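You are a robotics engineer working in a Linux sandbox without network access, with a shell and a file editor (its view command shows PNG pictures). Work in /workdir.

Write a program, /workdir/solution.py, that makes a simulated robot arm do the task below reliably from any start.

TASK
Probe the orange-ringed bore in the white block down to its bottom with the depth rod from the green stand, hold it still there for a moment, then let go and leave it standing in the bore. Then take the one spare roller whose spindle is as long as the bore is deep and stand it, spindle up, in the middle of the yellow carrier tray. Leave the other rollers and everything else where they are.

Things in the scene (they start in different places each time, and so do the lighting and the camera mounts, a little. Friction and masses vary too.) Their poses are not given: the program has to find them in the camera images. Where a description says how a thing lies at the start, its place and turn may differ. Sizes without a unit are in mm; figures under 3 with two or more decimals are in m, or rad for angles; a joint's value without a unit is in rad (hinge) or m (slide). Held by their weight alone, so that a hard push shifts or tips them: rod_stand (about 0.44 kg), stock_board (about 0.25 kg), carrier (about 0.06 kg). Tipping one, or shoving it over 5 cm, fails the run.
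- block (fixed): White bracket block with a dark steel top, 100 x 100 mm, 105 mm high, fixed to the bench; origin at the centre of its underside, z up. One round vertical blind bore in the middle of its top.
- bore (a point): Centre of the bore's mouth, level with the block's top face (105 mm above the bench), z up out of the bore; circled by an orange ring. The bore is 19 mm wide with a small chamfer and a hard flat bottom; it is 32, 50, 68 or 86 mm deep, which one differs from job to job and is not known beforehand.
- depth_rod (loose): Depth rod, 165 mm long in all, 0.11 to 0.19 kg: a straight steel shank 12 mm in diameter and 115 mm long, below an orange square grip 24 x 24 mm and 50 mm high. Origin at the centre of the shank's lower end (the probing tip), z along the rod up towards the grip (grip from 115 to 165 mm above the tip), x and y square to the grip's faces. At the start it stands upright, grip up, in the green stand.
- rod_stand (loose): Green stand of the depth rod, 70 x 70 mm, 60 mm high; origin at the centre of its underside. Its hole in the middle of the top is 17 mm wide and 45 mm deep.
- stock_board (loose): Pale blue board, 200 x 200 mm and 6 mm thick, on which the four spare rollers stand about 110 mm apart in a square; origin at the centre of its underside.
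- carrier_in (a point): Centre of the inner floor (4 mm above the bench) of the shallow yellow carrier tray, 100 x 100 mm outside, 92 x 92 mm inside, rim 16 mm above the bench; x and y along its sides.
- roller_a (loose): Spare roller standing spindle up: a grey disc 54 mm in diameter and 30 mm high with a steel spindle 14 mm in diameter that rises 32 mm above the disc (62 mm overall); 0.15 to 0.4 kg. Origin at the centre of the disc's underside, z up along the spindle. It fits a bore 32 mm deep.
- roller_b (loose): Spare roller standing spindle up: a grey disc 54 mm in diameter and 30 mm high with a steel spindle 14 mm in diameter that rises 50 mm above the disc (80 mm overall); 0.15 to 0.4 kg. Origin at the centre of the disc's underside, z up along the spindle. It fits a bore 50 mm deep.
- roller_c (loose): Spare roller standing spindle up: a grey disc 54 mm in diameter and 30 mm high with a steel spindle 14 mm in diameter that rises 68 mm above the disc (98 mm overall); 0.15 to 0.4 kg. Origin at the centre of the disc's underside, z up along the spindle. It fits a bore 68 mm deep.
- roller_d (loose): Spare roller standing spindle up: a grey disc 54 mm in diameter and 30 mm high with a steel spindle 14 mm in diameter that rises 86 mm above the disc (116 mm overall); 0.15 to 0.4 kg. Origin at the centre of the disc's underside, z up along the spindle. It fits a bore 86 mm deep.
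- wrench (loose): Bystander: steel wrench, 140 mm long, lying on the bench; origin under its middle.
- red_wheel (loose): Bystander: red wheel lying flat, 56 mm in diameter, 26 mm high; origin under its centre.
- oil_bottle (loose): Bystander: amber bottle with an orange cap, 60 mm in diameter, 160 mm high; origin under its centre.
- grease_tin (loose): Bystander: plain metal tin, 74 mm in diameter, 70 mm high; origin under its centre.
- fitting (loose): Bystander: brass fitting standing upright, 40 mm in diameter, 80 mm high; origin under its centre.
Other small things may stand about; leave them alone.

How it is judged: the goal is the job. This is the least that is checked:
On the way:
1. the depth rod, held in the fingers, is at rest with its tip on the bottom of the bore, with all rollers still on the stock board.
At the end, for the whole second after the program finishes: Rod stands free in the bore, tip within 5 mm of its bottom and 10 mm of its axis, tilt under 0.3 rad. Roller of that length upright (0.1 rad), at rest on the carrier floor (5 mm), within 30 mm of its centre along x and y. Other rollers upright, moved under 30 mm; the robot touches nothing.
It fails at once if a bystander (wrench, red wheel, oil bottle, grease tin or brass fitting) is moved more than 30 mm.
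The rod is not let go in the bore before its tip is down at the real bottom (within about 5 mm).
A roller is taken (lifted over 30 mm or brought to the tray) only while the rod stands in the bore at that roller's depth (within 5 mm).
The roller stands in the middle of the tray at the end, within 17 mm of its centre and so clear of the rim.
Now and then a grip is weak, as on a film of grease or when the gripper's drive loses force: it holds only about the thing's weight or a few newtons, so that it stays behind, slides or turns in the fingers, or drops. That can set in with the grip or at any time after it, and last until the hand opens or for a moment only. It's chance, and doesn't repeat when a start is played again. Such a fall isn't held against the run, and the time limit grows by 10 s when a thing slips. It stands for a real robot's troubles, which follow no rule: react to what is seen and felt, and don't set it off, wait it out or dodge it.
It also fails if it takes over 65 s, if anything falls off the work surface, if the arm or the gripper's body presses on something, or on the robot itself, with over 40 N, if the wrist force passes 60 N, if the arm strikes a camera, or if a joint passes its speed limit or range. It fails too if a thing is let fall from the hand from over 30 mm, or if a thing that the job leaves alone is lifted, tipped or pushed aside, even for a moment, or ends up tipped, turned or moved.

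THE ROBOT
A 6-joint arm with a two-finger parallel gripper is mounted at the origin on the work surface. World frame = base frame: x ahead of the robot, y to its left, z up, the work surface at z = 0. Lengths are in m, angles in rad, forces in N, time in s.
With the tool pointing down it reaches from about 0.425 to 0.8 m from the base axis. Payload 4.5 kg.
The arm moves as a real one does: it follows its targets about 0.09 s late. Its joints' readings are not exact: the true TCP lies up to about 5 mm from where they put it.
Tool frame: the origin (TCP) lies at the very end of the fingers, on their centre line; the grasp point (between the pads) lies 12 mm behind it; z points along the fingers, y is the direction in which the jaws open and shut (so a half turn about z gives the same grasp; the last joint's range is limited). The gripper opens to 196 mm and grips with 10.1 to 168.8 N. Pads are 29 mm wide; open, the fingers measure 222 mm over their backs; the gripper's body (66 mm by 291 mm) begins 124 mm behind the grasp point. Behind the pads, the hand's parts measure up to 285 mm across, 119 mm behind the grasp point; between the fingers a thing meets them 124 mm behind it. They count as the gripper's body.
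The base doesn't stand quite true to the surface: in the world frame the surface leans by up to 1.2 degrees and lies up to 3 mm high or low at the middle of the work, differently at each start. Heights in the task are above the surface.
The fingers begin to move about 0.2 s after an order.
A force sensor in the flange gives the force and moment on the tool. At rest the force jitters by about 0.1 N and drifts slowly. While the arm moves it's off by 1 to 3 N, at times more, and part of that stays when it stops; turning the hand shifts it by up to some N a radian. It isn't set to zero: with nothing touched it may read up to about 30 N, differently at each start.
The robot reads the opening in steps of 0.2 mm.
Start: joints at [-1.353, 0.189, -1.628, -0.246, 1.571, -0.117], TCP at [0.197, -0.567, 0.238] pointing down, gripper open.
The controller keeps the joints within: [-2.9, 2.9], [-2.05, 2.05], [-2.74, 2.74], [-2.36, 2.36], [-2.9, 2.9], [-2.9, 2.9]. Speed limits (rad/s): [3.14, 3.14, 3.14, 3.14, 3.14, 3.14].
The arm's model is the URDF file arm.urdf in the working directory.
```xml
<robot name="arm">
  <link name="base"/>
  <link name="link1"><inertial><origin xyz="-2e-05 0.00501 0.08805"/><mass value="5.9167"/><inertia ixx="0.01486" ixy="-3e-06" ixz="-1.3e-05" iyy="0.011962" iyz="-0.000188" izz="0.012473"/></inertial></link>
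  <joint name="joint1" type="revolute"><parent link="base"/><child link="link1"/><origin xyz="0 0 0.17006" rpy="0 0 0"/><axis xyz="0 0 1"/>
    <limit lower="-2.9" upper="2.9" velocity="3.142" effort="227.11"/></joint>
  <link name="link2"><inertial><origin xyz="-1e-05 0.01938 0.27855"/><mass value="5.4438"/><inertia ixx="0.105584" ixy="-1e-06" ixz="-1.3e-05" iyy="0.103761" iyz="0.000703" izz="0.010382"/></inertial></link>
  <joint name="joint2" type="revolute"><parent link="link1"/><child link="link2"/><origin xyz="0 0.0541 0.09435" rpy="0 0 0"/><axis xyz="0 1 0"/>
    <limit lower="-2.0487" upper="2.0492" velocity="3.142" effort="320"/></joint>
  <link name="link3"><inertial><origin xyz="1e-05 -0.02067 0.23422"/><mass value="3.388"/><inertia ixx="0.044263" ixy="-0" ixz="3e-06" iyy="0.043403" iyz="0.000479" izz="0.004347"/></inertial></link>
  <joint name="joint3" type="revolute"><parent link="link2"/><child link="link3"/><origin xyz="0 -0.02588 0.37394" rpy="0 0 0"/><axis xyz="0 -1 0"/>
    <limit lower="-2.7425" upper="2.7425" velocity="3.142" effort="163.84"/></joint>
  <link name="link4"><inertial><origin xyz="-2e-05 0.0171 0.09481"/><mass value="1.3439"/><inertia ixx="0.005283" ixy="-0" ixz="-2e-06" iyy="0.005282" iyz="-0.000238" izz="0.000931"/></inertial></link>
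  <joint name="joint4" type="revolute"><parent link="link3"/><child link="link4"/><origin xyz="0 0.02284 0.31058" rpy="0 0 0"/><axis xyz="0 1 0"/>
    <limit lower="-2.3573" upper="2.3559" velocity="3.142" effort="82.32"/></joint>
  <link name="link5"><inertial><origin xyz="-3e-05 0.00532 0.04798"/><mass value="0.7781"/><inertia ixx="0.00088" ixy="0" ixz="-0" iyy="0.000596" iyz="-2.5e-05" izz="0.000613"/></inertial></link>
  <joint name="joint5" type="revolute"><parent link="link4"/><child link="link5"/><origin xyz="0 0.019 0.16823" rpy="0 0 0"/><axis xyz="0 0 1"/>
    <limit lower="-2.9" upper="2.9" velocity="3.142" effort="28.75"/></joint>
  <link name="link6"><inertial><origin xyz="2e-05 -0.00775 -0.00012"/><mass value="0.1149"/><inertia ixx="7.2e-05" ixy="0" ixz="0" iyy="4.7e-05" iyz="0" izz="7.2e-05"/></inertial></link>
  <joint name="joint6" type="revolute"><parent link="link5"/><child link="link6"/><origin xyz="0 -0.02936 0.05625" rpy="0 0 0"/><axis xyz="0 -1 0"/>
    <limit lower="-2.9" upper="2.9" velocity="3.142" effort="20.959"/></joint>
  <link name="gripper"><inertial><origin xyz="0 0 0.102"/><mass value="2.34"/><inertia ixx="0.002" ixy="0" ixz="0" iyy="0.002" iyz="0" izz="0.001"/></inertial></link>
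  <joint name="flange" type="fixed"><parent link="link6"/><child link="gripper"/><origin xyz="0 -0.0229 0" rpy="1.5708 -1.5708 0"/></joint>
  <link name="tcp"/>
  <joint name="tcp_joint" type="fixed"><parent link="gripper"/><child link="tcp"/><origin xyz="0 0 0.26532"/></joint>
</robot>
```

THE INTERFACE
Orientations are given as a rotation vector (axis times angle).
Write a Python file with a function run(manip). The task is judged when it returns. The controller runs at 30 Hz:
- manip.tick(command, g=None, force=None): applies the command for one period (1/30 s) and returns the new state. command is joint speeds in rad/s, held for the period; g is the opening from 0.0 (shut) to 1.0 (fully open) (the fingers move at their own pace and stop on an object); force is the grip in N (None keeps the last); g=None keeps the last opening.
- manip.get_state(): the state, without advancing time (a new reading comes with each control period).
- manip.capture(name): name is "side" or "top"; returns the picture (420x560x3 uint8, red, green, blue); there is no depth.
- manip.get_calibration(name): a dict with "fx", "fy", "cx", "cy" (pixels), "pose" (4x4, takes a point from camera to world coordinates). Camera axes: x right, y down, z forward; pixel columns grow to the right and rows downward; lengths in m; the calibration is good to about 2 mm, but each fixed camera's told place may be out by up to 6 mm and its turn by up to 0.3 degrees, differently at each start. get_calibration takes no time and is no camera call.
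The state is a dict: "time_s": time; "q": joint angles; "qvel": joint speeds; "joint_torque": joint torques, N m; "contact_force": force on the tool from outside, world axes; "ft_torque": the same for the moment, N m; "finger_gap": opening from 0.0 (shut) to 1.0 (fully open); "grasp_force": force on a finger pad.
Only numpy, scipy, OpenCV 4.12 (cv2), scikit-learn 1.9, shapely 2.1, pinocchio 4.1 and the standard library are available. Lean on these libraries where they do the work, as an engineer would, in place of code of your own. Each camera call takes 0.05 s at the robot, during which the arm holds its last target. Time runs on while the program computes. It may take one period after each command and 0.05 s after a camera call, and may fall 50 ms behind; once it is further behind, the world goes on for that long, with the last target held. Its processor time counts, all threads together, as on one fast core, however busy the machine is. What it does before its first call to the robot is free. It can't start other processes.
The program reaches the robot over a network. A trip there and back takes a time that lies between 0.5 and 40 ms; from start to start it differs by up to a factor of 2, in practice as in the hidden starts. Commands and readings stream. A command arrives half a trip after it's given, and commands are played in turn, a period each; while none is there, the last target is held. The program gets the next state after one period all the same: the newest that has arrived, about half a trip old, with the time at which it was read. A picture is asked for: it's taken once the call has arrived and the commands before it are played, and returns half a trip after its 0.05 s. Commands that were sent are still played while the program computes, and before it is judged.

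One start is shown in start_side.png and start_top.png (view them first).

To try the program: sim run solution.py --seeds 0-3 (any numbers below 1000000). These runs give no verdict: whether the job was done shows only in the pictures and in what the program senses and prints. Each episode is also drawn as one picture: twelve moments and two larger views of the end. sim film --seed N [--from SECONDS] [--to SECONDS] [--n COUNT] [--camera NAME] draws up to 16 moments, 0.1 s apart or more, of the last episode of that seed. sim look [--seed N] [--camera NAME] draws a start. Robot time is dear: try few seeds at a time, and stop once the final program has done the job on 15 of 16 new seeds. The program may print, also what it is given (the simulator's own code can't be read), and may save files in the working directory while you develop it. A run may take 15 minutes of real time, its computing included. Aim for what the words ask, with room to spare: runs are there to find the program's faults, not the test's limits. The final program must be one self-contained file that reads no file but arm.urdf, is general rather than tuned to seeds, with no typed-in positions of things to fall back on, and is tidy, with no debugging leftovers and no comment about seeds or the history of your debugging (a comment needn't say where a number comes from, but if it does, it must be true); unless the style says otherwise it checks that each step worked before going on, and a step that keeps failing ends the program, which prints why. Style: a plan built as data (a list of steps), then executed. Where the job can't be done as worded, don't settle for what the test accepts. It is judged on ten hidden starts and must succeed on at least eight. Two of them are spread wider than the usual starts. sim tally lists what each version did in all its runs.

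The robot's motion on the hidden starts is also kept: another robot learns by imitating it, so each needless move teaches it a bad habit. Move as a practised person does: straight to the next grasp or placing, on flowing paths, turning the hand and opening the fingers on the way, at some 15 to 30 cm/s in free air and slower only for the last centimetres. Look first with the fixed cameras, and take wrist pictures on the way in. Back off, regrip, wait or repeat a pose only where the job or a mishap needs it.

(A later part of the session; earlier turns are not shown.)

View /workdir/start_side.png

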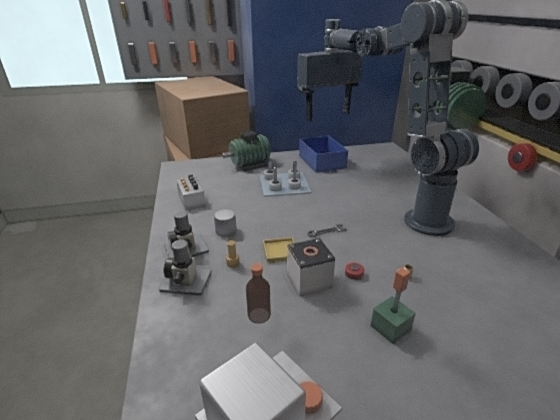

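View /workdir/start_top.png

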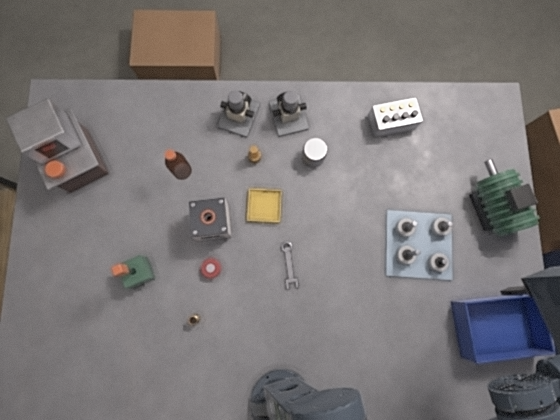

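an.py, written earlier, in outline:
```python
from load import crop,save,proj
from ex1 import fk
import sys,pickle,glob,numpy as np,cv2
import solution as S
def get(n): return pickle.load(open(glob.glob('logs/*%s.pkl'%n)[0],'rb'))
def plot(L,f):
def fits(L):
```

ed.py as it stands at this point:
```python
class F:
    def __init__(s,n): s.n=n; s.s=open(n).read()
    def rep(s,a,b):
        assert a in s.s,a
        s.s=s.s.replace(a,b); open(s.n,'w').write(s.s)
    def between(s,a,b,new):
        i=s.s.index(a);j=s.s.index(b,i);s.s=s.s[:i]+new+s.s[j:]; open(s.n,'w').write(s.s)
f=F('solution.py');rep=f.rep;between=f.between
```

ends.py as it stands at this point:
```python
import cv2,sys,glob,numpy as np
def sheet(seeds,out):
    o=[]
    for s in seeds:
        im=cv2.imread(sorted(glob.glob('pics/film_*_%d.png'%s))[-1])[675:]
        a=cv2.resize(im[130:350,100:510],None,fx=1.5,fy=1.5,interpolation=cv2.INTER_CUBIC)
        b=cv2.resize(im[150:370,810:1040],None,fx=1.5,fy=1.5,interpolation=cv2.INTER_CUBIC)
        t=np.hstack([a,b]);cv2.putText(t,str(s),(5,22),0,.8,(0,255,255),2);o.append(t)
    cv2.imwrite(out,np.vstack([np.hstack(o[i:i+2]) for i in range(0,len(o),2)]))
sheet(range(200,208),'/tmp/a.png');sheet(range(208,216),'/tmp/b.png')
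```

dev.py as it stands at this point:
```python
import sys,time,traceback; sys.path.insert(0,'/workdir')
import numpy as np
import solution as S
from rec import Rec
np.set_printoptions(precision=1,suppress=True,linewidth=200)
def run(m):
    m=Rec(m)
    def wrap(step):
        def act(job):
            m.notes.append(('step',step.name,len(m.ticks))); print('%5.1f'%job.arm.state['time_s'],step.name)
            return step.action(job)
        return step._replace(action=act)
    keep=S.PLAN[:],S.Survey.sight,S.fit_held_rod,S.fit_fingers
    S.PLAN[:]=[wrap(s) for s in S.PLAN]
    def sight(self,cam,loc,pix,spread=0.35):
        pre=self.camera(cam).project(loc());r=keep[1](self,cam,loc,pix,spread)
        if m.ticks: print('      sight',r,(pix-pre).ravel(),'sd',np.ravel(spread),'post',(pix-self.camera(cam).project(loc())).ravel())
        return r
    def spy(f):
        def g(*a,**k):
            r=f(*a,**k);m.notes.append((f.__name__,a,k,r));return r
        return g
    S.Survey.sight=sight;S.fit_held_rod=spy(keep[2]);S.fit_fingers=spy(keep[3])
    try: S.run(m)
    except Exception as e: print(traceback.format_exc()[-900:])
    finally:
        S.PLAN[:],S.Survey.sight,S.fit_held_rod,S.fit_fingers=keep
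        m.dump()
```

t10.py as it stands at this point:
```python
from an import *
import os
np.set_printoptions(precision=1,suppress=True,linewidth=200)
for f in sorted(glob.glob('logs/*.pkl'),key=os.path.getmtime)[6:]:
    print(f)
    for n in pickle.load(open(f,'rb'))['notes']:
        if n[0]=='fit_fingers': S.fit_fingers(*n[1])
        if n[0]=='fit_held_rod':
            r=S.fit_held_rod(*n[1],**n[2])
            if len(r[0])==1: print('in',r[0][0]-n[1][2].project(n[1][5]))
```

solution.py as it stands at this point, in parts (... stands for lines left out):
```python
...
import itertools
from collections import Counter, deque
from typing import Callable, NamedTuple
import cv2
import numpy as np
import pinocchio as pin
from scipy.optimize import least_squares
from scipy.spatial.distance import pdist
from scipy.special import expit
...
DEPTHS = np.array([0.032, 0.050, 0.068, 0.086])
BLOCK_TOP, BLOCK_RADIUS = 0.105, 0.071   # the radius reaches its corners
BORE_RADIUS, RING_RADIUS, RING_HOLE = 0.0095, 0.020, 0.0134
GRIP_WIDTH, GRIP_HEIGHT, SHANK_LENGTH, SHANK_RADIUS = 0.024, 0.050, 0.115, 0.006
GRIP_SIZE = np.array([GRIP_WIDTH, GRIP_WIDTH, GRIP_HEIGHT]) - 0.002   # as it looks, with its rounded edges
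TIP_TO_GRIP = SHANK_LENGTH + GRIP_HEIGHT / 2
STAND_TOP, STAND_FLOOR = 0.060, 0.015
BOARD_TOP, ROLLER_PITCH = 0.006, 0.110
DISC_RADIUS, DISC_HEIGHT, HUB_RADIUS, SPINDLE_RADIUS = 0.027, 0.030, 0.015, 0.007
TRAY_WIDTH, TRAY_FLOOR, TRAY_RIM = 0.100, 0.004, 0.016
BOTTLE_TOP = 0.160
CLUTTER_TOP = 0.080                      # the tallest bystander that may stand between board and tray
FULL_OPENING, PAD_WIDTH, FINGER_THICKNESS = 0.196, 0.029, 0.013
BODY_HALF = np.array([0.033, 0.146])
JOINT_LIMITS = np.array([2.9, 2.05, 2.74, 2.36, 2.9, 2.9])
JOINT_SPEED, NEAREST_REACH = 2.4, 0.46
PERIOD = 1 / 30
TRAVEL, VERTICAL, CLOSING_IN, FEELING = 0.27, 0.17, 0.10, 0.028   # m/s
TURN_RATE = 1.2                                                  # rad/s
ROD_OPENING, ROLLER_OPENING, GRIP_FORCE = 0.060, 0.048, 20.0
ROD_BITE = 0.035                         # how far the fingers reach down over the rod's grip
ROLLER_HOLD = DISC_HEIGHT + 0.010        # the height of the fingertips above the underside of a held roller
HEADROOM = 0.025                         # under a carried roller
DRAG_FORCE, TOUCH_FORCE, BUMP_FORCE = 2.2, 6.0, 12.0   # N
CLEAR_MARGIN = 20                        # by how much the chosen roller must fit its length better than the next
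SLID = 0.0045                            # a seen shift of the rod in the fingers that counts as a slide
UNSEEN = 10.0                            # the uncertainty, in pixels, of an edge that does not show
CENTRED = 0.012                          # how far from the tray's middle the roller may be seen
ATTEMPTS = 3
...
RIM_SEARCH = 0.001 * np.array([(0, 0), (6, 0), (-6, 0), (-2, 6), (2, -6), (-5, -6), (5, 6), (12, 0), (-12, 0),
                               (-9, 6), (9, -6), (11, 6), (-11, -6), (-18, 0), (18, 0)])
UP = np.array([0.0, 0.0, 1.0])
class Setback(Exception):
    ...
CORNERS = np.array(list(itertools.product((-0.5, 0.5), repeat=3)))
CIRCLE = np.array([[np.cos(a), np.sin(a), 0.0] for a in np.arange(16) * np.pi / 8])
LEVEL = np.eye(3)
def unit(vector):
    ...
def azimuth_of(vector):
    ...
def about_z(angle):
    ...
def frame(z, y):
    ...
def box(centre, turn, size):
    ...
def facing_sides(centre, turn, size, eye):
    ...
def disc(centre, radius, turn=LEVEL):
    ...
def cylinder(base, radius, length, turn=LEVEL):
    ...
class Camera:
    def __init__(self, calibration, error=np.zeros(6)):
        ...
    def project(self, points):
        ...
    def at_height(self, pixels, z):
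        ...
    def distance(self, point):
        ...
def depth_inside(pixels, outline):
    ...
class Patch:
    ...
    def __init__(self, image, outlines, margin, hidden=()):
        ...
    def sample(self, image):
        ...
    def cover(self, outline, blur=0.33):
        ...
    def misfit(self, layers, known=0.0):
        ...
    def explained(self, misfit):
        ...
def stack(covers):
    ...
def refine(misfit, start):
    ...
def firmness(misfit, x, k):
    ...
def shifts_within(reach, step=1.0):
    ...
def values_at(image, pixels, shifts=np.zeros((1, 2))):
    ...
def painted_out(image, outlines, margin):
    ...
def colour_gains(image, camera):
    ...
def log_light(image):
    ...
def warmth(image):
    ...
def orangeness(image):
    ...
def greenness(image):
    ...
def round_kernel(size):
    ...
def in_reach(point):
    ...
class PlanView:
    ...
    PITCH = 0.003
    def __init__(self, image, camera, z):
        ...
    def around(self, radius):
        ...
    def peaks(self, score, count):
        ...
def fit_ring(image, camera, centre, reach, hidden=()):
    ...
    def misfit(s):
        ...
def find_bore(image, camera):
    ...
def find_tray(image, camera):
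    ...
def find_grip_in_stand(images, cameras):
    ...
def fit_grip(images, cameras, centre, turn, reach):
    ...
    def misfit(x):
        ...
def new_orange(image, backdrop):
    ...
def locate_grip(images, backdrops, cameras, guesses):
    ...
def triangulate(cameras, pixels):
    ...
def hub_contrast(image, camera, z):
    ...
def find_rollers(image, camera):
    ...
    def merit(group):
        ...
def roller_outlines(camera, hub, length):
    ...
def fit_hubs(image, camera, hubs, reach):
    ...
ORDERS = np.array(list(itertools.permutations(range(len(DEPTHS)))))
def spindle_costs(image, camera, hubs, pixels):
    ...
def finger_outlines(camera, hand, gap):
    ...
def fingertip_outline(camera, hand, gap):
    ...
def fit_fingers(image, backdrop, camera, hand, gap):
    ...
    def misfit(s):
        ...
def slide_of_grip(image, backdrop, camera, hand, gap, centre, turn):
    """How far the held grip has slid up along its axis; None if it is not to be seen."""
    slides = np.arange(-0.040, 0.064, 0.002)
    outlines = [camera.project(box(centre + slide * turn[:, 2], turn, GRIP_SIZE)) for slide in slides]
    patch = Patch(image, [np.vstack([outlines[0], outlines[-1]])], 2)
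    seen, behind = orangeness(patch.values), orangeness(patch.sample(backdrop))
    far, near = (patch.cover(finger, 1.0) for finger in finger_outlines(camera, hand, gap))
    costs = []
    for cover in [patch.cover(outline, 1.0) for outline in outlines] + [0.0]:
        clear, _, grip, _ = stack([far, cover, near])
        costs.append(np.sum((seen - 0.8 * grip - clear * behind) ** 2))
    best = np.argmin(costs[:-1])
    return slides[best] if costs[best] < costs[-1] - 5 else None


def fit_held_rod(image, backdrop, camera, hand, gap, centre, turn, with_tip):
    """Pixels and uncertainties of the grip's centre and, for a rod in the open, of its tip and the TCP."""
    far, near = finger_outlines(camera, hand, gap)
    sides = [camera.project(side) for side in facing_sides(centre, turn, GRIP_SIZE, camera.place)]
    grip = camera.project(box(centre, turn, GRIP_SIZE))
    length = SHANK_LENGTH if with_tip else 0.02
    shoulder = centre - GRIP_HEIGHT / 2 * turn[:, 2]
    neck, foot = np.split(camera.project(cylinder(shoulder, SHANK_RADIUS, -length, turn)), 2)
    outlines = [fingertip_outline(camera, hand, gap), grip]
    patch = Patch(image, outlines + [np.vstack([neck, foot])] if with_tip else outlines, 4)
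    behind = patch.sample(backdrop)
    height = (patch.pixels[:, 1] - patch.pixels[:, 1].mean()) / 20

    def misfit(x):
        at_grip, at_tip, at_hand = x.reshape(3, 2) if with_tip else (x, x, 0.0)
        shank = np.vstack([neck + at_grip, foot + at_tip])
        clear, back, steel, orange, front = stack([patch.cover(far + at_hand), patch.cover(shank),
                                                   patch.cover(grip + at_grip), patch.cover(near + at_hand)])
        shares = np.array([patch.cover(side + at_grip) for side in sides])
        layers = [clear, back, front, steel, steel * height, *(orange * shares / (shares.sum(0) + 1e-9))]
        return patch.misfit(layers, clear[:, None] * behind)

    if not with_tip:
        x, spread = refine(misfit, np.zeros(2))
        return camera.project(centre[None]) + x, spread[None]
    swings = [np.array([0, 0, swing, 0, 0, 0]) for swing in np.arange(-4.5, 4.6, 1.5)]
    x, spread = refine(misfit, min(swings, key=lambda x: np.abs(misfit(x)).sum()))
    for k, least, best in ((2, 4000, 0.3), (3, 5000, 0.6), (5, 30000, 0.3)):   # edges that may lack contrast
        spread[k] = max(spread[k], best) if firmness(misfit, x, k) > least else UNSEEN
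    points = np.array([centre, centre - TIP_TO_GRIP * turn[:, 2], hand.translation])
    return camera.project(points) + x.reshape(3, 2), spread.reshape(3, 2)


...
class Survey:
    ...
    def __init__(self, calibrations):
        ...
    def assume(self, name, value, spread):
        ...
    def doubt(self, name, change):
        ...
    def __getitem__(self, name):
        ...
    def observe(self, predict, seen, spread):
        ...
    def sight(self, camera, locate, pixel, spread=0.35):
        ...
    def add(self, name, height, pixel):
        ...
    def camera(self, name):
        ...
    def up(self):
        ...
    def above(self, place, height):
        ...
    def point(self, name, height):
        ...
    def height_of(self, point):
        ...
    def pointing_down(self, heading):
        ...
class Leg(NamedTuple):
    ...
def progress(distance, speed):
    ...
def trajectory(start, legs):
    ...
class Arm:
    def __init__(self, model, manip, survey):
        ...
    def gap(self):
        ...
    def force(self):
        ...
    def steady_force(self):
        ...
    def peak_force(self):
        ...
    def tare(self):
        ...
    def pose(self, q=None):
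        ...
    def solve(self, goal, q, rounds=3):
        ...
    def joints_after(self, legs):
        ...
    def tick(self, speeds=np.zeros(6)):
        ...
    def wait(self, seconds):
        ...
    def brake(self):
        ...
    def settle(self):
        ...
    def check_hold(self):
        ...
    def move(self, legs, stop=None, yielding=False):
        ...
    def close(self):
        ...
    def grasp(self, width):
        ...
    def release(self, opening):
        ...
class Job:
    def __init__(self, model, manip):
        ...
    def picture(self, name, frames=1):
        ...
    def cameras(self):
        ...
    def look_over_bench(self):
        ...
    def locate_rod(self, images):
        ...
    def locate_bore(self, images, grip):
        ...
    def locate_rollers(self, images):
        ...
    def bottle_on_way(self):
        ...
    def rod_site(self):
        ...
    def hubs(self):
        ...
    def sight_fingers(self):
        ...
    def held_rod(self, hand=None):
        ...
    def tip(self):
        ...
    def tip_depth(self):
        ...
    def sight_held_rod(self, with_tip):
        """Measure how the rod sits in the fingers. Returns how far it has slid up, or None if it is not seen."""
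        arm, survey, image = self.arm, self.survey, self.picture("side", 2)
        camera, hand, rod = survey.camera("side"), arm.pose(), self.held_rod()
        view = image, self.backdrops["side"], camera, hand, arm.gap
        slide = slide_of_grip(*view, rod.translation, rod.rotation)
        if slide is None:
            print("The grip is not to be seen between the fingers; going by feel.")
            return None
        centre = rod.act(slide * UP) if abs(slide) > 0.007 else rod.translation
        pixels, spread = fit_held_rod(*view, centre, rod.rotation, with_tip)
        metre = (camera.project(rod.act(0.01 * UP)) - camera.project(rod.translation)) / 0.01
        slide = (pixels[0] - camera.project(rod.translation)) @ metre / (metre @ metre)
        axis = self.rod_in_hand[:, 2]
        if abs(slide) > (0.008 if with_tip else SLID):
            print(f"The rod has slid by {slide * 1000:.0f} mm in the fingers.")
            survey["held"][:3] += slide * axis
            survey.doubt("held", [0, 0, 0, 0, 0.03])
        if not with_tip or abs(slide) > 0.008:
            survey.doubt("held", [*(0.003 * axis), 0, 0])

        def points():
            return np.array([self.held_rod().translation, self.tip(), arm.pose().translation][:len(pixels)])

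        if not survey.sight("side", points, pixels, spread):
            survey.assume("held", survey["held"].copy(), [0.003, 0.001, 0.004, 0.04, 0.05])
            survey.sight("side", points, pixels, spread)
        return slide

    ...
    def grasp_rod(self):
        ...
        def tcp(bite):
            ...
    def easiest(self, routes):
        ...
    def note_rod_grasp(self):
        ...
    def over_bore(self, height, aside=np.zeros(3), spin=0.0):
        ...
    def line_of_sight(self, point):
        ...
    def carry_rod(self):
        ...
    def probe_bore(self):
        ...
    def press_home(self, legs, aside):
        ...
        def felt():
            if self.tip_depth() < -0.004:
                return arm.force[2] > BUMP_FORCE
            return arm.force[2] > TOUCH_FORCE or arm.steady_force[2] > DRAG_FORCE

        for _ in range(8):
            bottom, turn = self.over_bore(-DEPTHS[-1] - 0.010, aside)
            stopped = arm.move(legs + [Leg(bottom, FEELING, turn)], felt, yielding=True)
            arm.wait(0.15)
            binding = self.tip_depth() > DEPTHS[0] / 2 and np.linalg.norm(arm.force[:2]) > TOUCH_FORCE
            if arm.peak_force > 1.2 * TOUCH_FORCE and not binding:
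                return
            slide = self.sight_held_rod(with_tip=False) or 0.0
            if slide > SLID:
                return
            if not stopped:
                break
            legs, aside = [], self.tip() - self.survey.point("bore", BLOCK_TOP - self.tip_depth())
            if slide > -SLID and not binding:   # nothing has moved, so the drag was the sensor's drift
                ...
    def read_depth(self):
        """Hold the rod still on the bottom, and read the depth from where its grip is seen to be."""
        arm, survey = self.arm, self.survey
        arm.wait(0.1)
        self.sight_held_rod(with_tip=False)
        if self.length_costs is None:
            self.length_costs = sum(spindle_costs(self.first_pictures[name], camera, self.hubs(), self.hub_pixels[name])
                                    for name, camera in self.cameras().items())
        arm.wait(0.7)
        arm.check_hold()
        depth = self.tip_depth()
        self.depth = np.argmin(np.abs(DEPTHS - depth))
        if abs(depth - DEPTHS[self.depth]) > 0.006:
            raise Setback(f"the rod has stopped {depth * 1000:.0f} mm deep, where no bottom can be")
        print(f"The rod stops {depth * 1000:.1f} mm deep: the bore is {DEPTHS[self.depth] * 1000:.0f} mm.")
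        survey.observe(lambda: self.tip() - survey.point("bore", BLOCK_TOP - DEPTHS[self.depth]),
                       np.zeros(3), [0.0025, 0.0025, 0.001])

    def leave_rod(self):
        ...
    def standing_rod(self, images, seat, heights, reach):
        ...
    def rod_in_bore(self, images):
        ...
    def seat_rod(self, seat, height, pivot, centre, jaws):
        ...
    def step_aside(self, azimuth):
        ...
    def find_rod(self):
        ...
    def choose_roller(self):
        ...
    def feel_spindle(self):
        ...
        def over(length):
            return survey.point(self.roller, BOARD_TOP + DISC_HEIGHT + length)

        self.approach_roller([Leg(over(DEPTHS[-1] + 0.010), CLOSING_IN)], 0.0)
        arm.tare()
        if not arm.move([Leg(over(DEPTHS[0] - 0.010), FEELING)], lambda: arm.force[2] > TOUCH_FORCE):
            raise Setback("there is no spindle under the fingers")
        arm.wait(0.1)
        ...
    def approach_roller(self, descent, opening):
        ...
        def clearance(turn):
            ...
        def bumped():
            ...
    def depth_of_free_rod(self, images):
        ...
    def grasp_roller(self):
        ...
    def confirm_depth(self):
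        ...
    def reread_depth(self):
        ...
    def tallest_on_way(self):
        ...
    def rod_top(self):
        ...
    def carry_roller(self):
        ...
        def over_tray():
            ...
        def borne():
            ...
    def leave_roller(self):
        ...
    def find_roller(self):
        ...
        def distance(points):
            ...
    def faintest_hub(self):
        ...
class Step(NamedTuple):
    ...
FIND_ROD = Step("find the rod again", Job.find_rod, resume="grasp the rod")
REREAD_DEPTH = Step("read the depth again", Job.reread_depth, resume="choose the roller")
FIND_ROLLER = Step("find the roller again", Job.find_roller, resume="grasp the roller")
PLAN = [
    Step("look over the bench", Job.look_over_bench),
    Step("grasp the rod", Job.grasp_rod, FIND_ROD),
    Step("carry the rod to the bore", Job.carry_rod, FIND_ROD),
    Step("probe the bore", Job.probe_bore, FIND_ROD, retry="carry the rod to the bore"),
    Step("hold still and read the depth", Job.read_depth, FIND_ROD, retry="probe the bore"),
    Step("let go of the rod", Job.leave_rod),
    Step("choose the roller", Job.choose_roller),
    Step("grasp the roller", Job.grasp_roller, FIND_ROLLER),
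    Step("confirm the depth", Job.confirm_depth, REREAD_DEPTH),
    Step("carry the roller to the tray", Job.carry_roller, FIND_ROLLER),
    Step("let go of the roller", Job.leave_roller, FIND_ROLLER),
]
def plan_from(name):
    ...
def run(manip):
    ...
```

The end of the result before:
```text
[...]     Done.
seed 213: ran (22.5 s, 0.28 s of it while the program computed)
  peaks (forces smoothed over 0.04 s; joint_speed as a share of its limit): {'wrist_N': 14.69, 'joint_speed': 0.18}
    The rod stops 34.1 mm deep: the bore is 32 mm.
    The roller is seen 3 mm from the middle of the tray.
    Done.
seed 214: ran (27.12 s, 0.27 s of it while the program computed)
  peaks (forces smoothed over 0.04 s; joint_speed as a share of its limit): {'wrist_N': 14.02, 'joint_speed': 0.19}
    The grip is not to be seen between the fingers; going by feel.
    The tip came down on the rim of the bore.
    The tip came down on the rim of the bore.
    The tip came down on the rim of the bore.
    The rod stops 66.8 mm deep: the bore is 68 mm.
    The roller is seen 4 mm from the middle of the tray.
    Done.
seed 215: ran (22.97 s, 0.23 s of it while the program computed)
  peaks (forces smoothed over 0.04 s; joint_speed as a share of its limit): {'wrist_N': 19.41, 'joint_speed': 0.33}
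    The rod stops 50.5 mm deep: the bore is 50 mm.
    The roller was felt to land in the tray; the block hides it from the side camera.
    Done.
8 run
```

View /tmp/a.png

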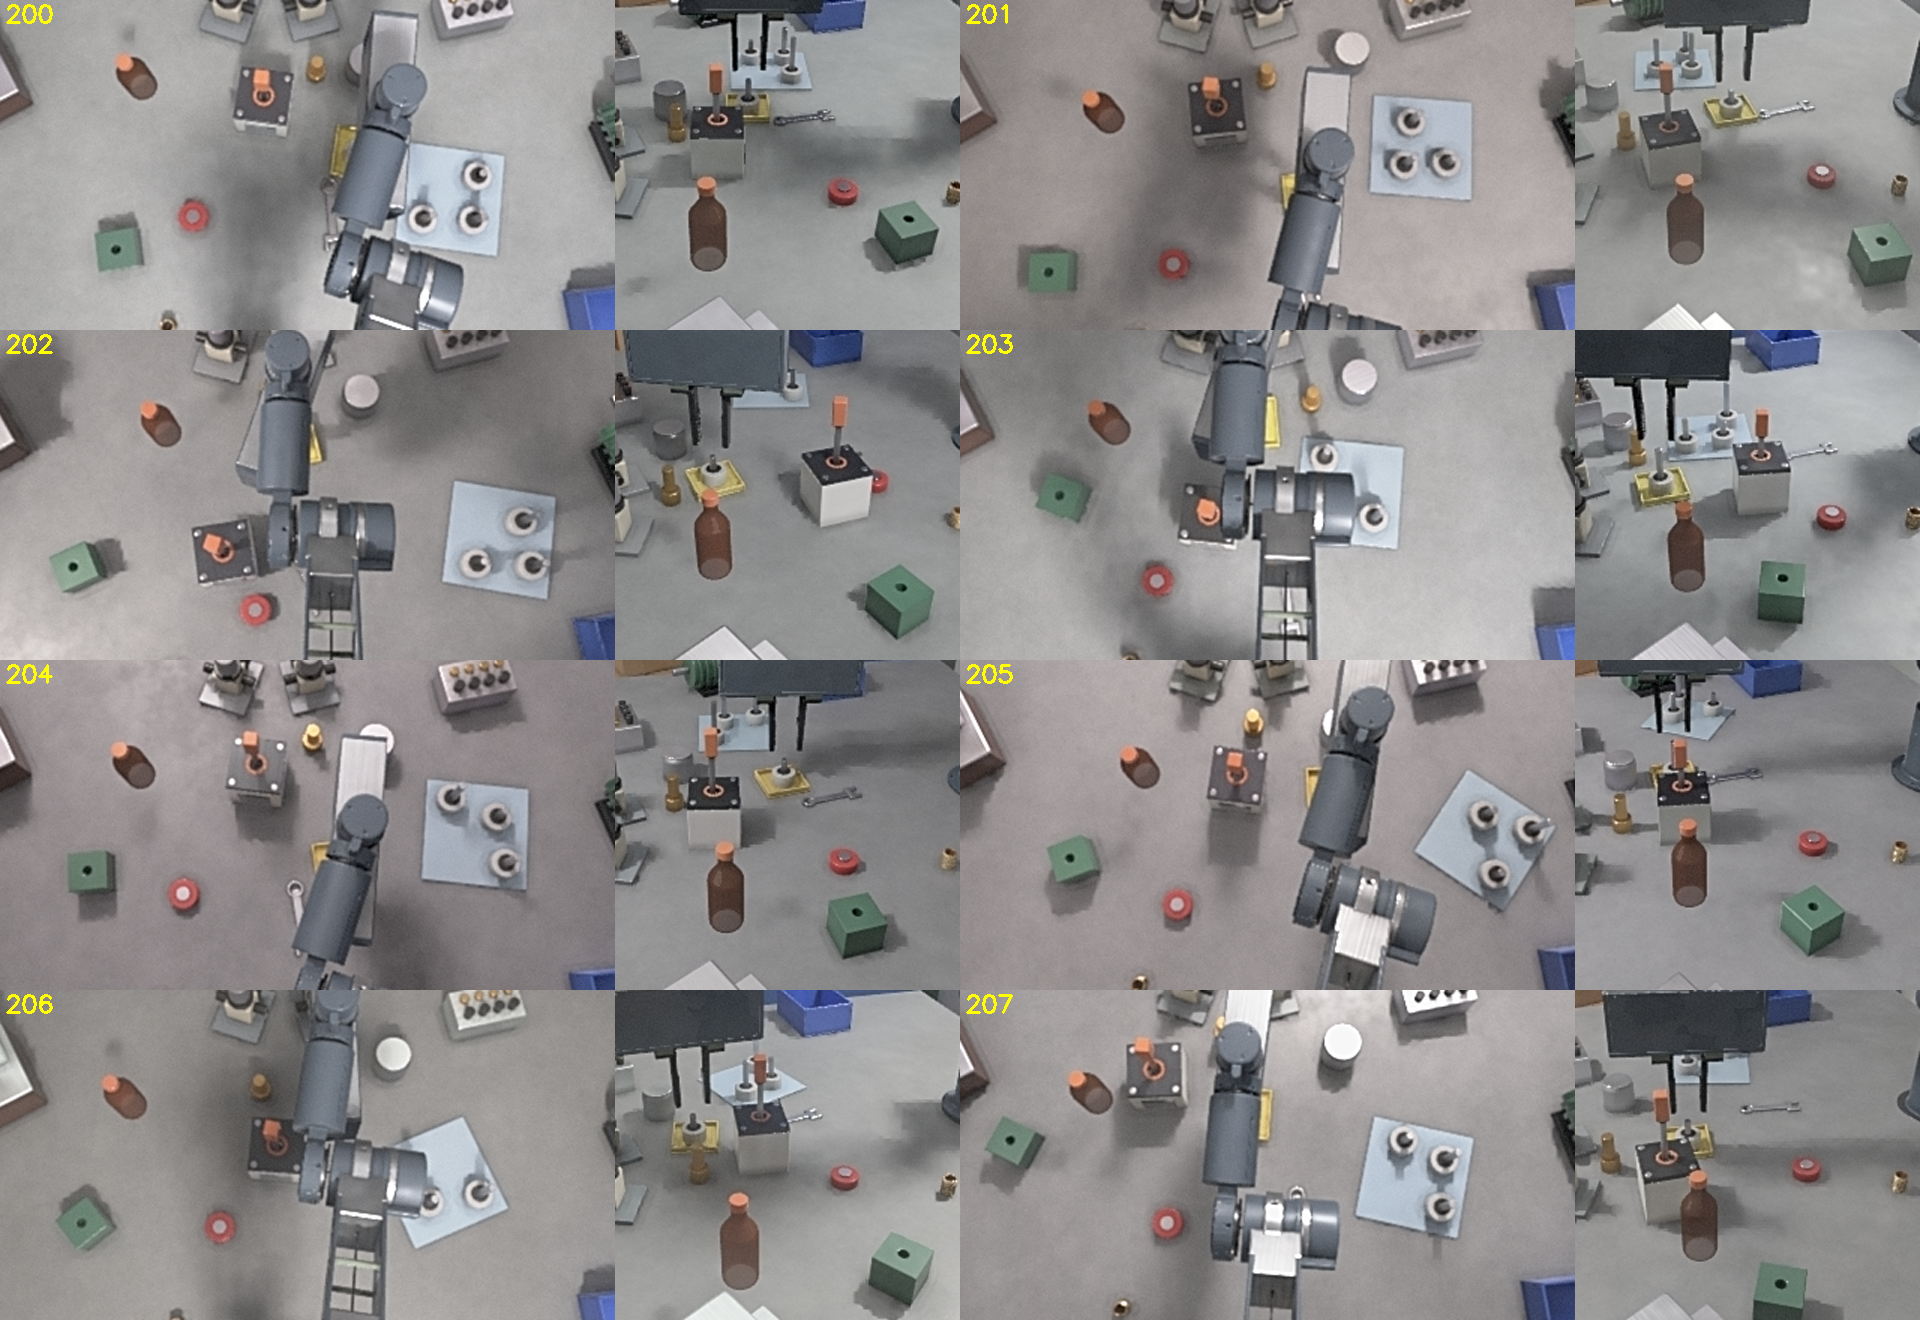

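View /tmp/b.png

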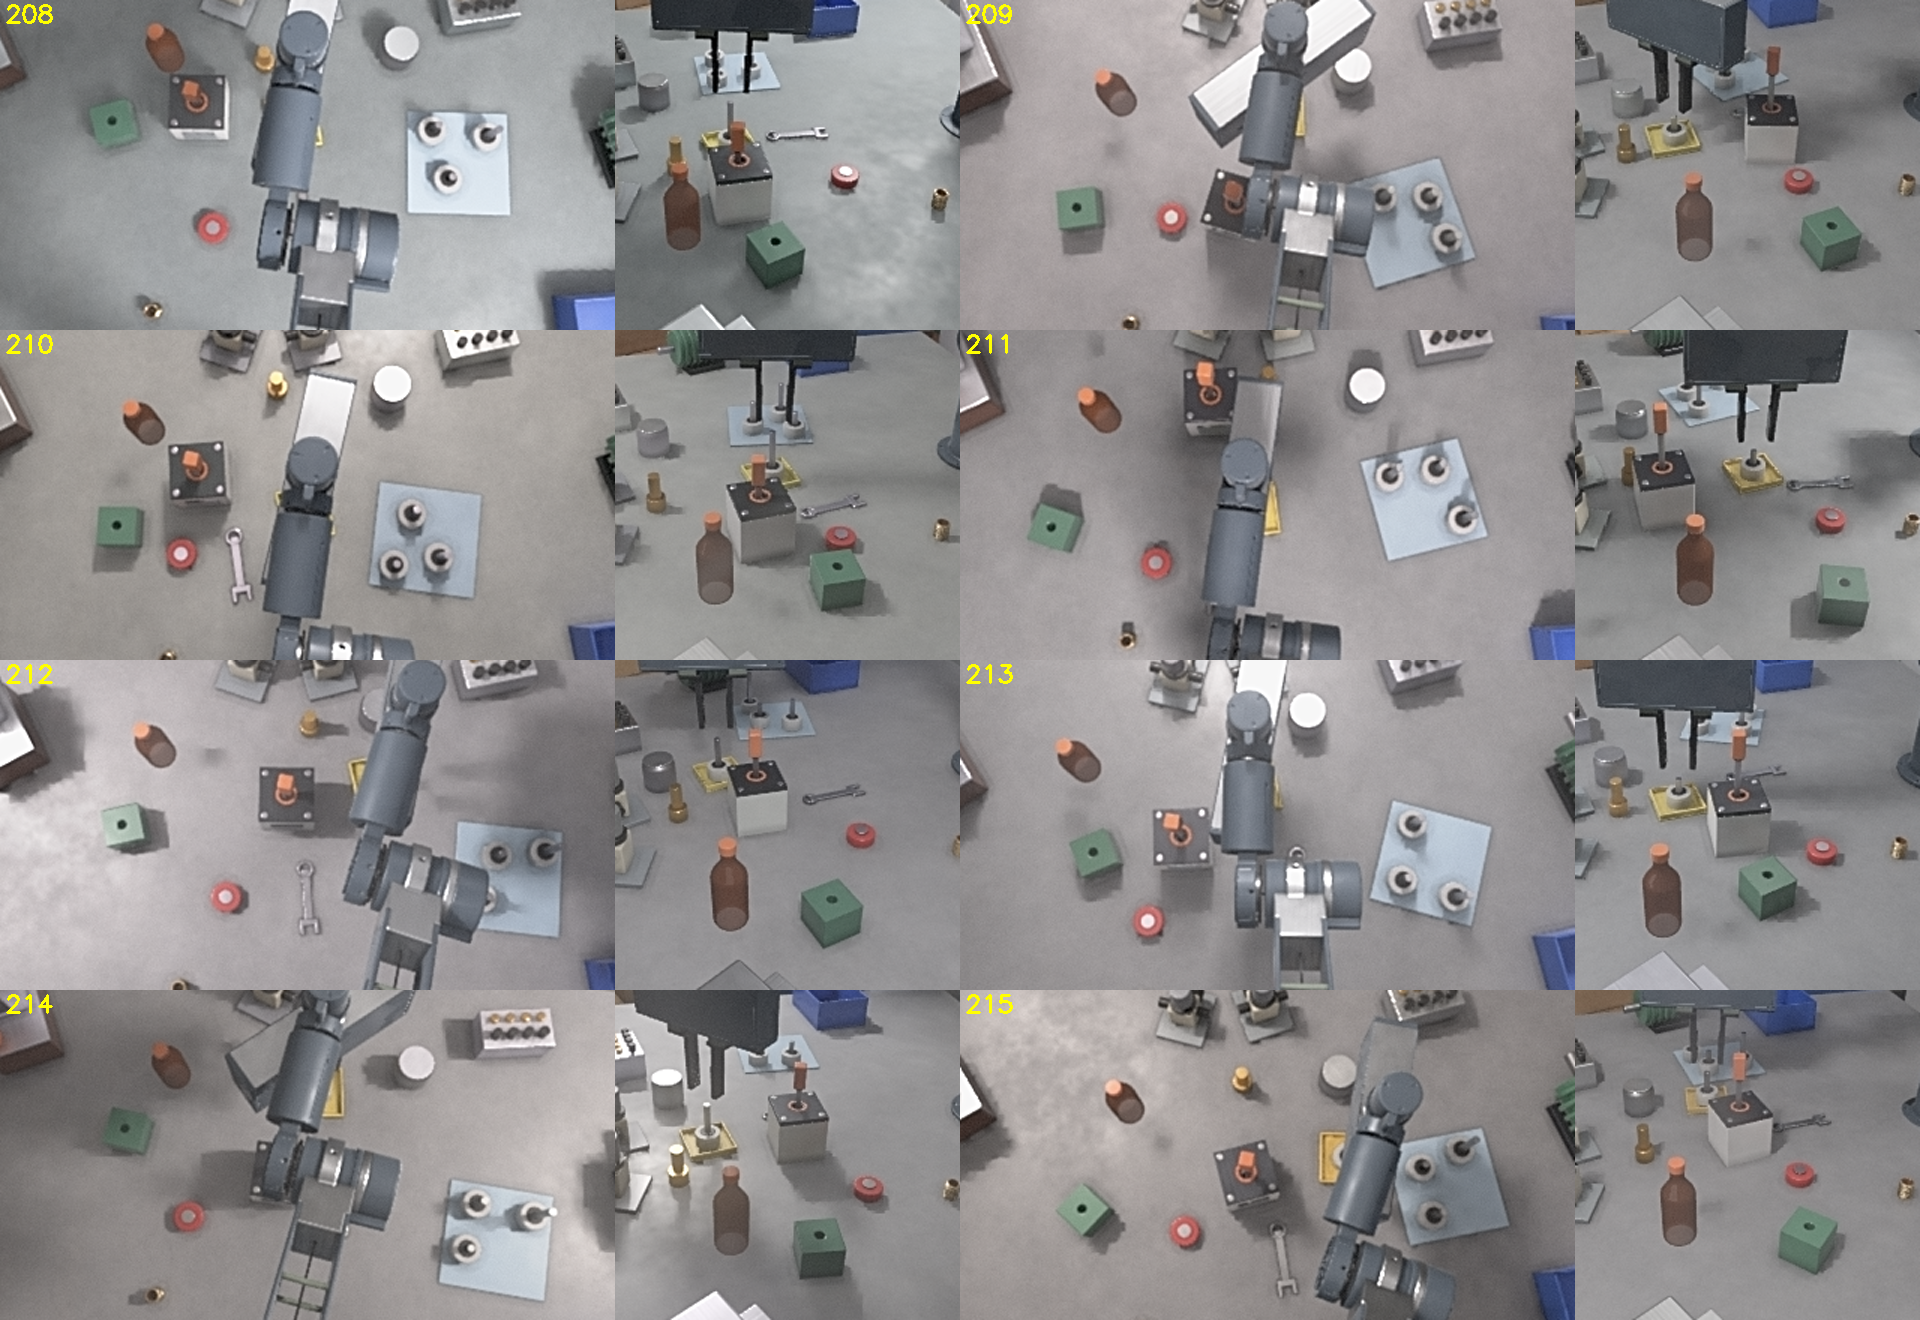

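```bash
cd /workdir; cp solution.py validated16.py; sed -i 's/keep=S.PLAN\[:\],/S.slide_of_grip=(lambda f:lambda *a:(m.notes.append(("step","slide",len(m.ticks),a)),f(*a))[1])(S.slide_of_grip)\n    keep=S.PLAN[:],/' dev.py; sim run dev.py --seeds 214 | tee /tmp/out | grep -v '^ *[0-9.]* [a-z]* the'; python - <<'E'
from an import *
import re
L=get(re.search(r'logs/(\d+)',open('/tmp/out').read())[1]);o=[]
for n in L['notes']:
    if n[1]=='slide':
        im,bg,cam,hand,gap,c,t=n[3];u=cam.project(c)
        o+=[np.clip(crop(im,u+(0,15),45,5),0,255).astype(np.uint8),np.repeat((crop(S.orangeness(im),u+(0,15),45,5).clip(0,1)*255).astype(np.uint8)[...,None],3,2)]
        print(im[int(u[1]),int(u[0])],S.orangeness(im)[int(u[1]),int(u[0])])
save('/tmp/a.png',np.hstack(o))
cams={n:S.Camera(L['cal'][n]) for n in L['cal']}
save('/tmp/b.png',np.hstack([L['pics'][0][3],L['pics'][3][3]]))
E
```

View /tmp/a.png

```text
seed 214: ran (31.33 s, 0.37 s of it while the program computed)
  peaks (forces smoothed over 0.04 s; joint_speed as a share of its limit): {'wrist_N': 18.44, 'joint_speed': 0.2}
  printed:
      0.0 look over the bench
          sight True [ 1.4 -1.3] sd [0.3 0.3] post [ 0.1 -0.1]
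    The grip is not to be seen between the fingers; going by feel.
          sight True [-0.6 -0.3] sd [0.3 0.4] post [-0.2 -0.1]
          sight True [-0.3 -0.1] sd [0.3 0.4] post [-0.2 -0. ]
          sight True [-0.2 -0. ] sd [0.3 0.3] post [-0.1 -0. ]
          sight True [-0.1 -0. ] sd [0.3 0.3] post [-0.1 -0. ]
          sight True [-0.1 -0. ] sd [0.3 0.3] post [-0.1 -0. ]
          sight True [-0.1 -0. ] sd [0.3 0.3] post [-0.1 -0. ]
          sight True [-0.1  0. ] sd [0.3 0.3] post [-0.1  0. ]
          sight True [-0.1 -0. ] sd [0.3 0.3] post [-0.1 -0. ]
    Could not probe the bore: no bottom is felt.
    The grip is not to be seen between the fingers; going by feel.
     19.6 hold still and read the depth
          sight True [-0.1 -0.1] sd [0.3 0.3] post [-0.1 -0. ]
    The rod stops 66.5 mm deep: the bore is 68 mm.
     20.5 let go of the rod
     28.6 let go of the roller
    The roller is seen 4 mm from the middle of the tray.
    Done.
    log /workdir/logs/22251199200.pkl
seed 214 drawn, picture: /workdir/pics/film_92_214.png
1 run
[81.046906 60.632977 55.689884] 0.43188745
[87.033325 67.62909  61.258873] 0.51744825
[89.79629 69.49472 62.65112] 0.5362528
[88.4148   68.0955   61.258873] 0.5447234
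[85.65184  65.29705  58.474377] 0.5624459
[88.4148   68.561905 62.187035] 0.5114169
[87.49382 67.16268 60.79479] 0.51727617
[87.49382  67.16268  61.258873] 0.47957766
[87.95431 67.62909 60.79479] 0.5476033
[79.66542 60.16657 55.2258 ] 0.43638152
[87.033325 67.62909  61.722954] 0.4797513
```

```text
read_image /tmp/a.png failed: ret.returncode=1, ret.stderr=b'convert: the picture is 9900x450 pixels; each side may be at most 4096\n'
```

```bash
cd /workdir; python -c "
import cv2;cv2.imwrite('/tmp/a.png',cv2.imread('/tmp/a.png')[:,:1800])"; python an.py 22251199200
```

View /tmp/a.png

View /tmp/p.png

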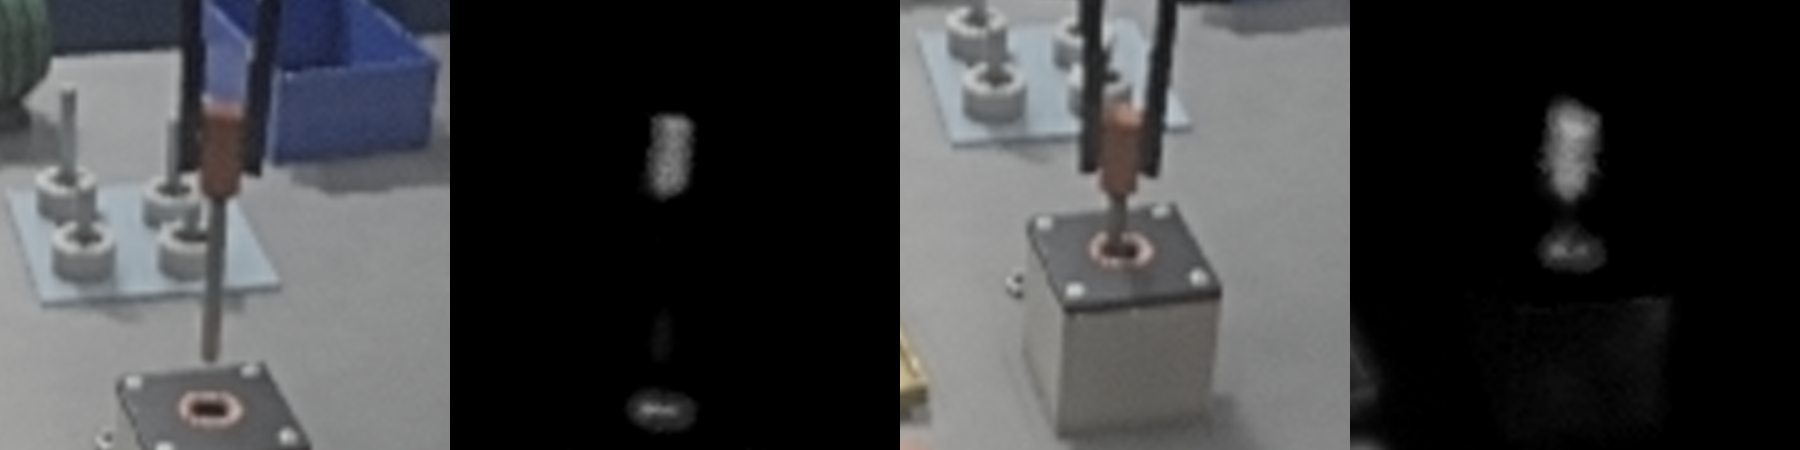

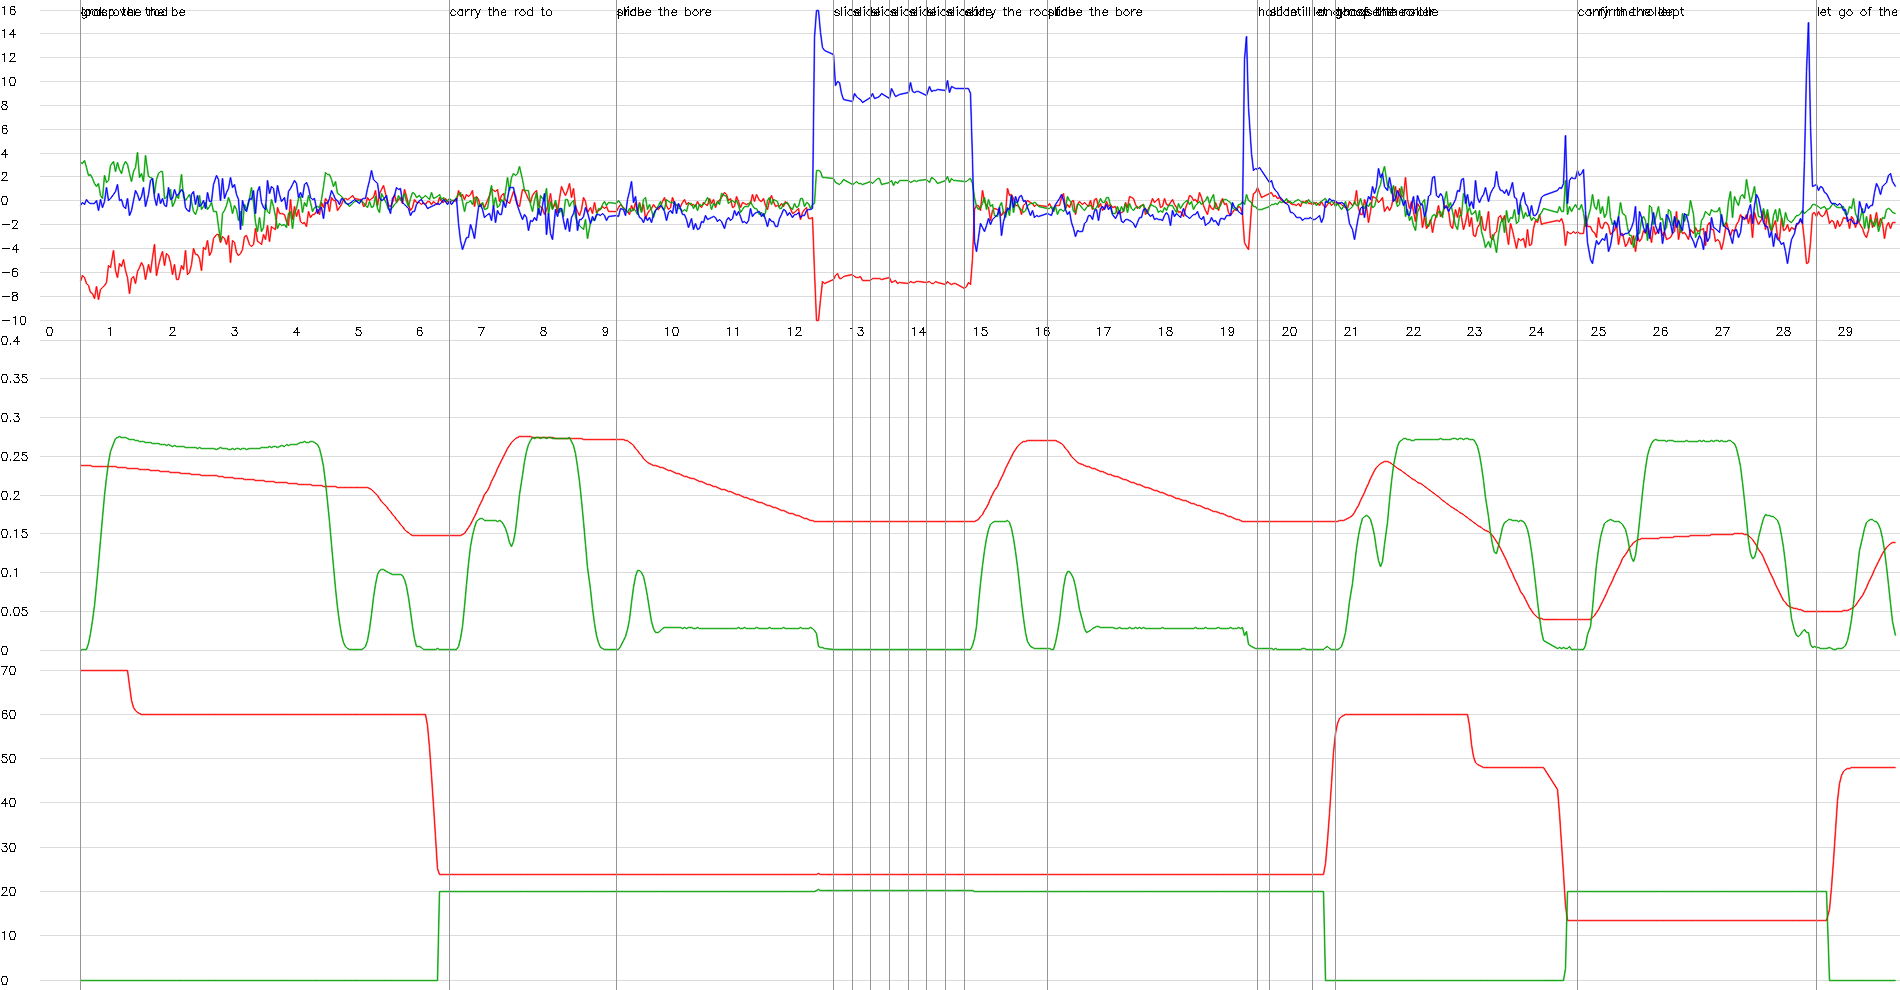

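```bash
cd /workdir; python - <<'E'
from ed import *
rep('''        costs.append(np.sum((seen - 0.8 * grip - clear * behind) ** 2))
''','''        new = seen - clear * behind
        strength = np.clip(new @ grip / (grip @ grip + 1e-9), 0.3, 1.0)   # the grip may be in deep shade
        costs.append(np.sum((new - strength * grip) ** 2))
''')
rep("costs[-1] - 5","costs[-1] - 2")
rep('''            binding = self.tip_depth() > DEPTHS[0] / 2 and np.linalg.norm(arm.force[:2]) > TOUCH_FORCE
''','')
rep("TOUCH_FORCE and not binding:","TOUCH_FORCE:")
rep("if slide > -SLID and not binding:   #","if slide > -SLID:            #")
rep('''        arm.wait(0.1)
        self.sight_held_rod(with_tip=False)''','''        if arm.force[2] < 0.75 * TOUCH_FORCE:   # keep the tip bearing lightly on the bottom
            arm.move([Leg(arm.pose(arm.target).translation - 0.0004 * survey.up, FEELING)])
        arm.wait(0.1)
        self.sight_held_rod(with_tip=False)''')
E
python - <<'E'
from an import *
r=[]
for f in sorted(glob.glob('logs/*.pkl')):
    L=pickle.load(open(f,'rb'))
    for n in L['notes']:
        a=n[3] if n[1]=='slide' else n[1][:7] if n[0]=='fit_held_rod' else None
        if a: s=S.slide_of_grip(*a);r.append(None if s is None else round(s*1000))
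print(r)
E
python -m pyflakes solution.py; sim run dev.py --seeds 214 | grep -v -e '^ *[0-9.]* [a-z]* the'; sim run solution.py --seeds 300-307 | tee /tmp/f1 | grep -v -e printed -e drawn
```

```text
[0, 2, 46, -2, 0, 2, 4, 0, -4, -2, -2, -2, -2, -4, 0, -4, -2, -2, 0, 0, -6, -2, 0, 0, -4, -6, 4, 2, 4, 2, 2, -4, -2, -2, 2, 0, -4, -6, 0, -2, 0, -4, -2, -2, -4, -2, -2, -4, 0, -2, 2, 0, -2, -4, -4, 2, 0, 0, 0, 0, 0, 2, -26, 0, -6, 0, -2, -2, 0, 0, -2, -2, -2, -2, -2, -2, -2, -2, -2, -2, -2, -2, -2, -2, -2, 0, 0]
seed 214: ran (24.45 s, 0.3 s of it while the program computed)
  peaks (forces smoothed over 0.04 s; joint_speed as a share of its limit): {'wrist_N': 9.61, 'joint_speed': 0.19}
  printed:
      0.0 look over the bench
          sight True [ 1.4 -1.3] sd [0.3 0.3] post [ 0.1 -0.1]
          sight True [-0.7 -0.3 -0.6  0.3 -0.7 -0.7] sd [0.3 0.3 0.3 0.6 0.3 0.3] post [-0.1 -0.1 -0.   0.4 -0.2 -0.2]
     12.6 hold still and read the depth
          sight True [-0.1 -0.2] sd [0.3 0.3] post [-0.1 -0. ]
    The rod stops 67.1 mm deep: the bore is 68 mm.
     13.5 let go of the rod
     21.8 let go of the roller
    The roller is seen 3 mm from the middle of the tray.
    Done.
    log /workdir/logs/22336146187.pkl
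seed 214 drawn, picture: /workdir/pics/film_93_214.png
1 run
seed 300: ran (22.24 s, 0.18 s of it while the program computed)
  peaks (forces smoothed over 0.04 s; joint_speed as a share of its limit): {'wrist_N': 14.44, 'joint_speed': 0.25}
    The rod stops 32.6 mm deep: the bore is 32 mm.
    The roller is seen 2 mm from the middle of the tray.
    Done.
seed 301: ran (24.07 s, 0.15 s of it while the program computed)
  peaks (forces smoothed over 0.04 s; joint_speed as a share of its limit): {'wrist_N': 12.65, 'joint_speed': 0.19}
    The rod stops 33.9 mm deep: the bore is 32 mm.
    The roller is seen 8 mm from the middle of the tray.
    Done.
seed 302: ran (22.82 s, 0.2 s of it while the program computed)
  peaks (forces smoothed over 0.04 s; joint_speed as a share of its limit): {'wrist_N': 15.22, 'joint_speed': 0.19}
    The rod stops 69.6 mm deep: the bore is 68 mm.
    The roller is seen 3 mm from the middle of the tray.
    Done.
seed 303: ran (26.04 s, 0.16 s of it while the program computed)
  peaks (forces smoothed over 0.04 s; joint_speed as a share of its limit): {'wrist_N': 13.68, 'joint_speed': 0.21}
    The rod stops 87.9 mm deep: the bore is 86 mm.
    The roller is seen 3 mm from the middle of the tray.
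    Done.
seed 304: ran (21.93 s, 0.17 s of it while the program computed)
  peaks (forces smoothed over 0.04 s; joint_speed as a share of its limit): {'wrist_N': 14.54, 'joint_speed': 0.2}
    The rod stops 31.9 mm deep: the bore is 32 mm.
    The roller was felt to land in the tray; the block hides it from the side camera.
    Done.
seed 305: ran (22.48 s, 0.18 s of it while the program computed)
  peaks (forces smoothed over 0.04 s; joint_speed as a share of its limit): {'wrist_N': 13.55, 'joint_speed': 0.29}
    The rod stops 68.1 mm deep: the bore is 68 mm.
    The roller was felt to land in the tray; the block hides it from the side camera.
    Done.
seed 306: ran (22.04 s, 0.16 s of it while the program computed)
  peaks (forces smoothed over 0.04 s; joint_speed as a share of its limit): {'wrist_N': 15.75, 'joint_speed': 0.31}
    The rod stops 32.8 mm deep: the bore is 32 mm.
    The roller is seen 2 mm from the middle of the tray.
    Done.
seed 307: ran (23.28 s, 0.19 s of it while the program computed)
  peaks (forces smoothed over 0.04 s; joint_speed as a share of its limit): {'wrist_N': 15.85, 'joint_speed': 0.18}
    The rod stops 51.4 mm deep: the bore is 50 mm.
    The roller is seen 3 mm from the middle of the tray.
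    Done.
8 run
```

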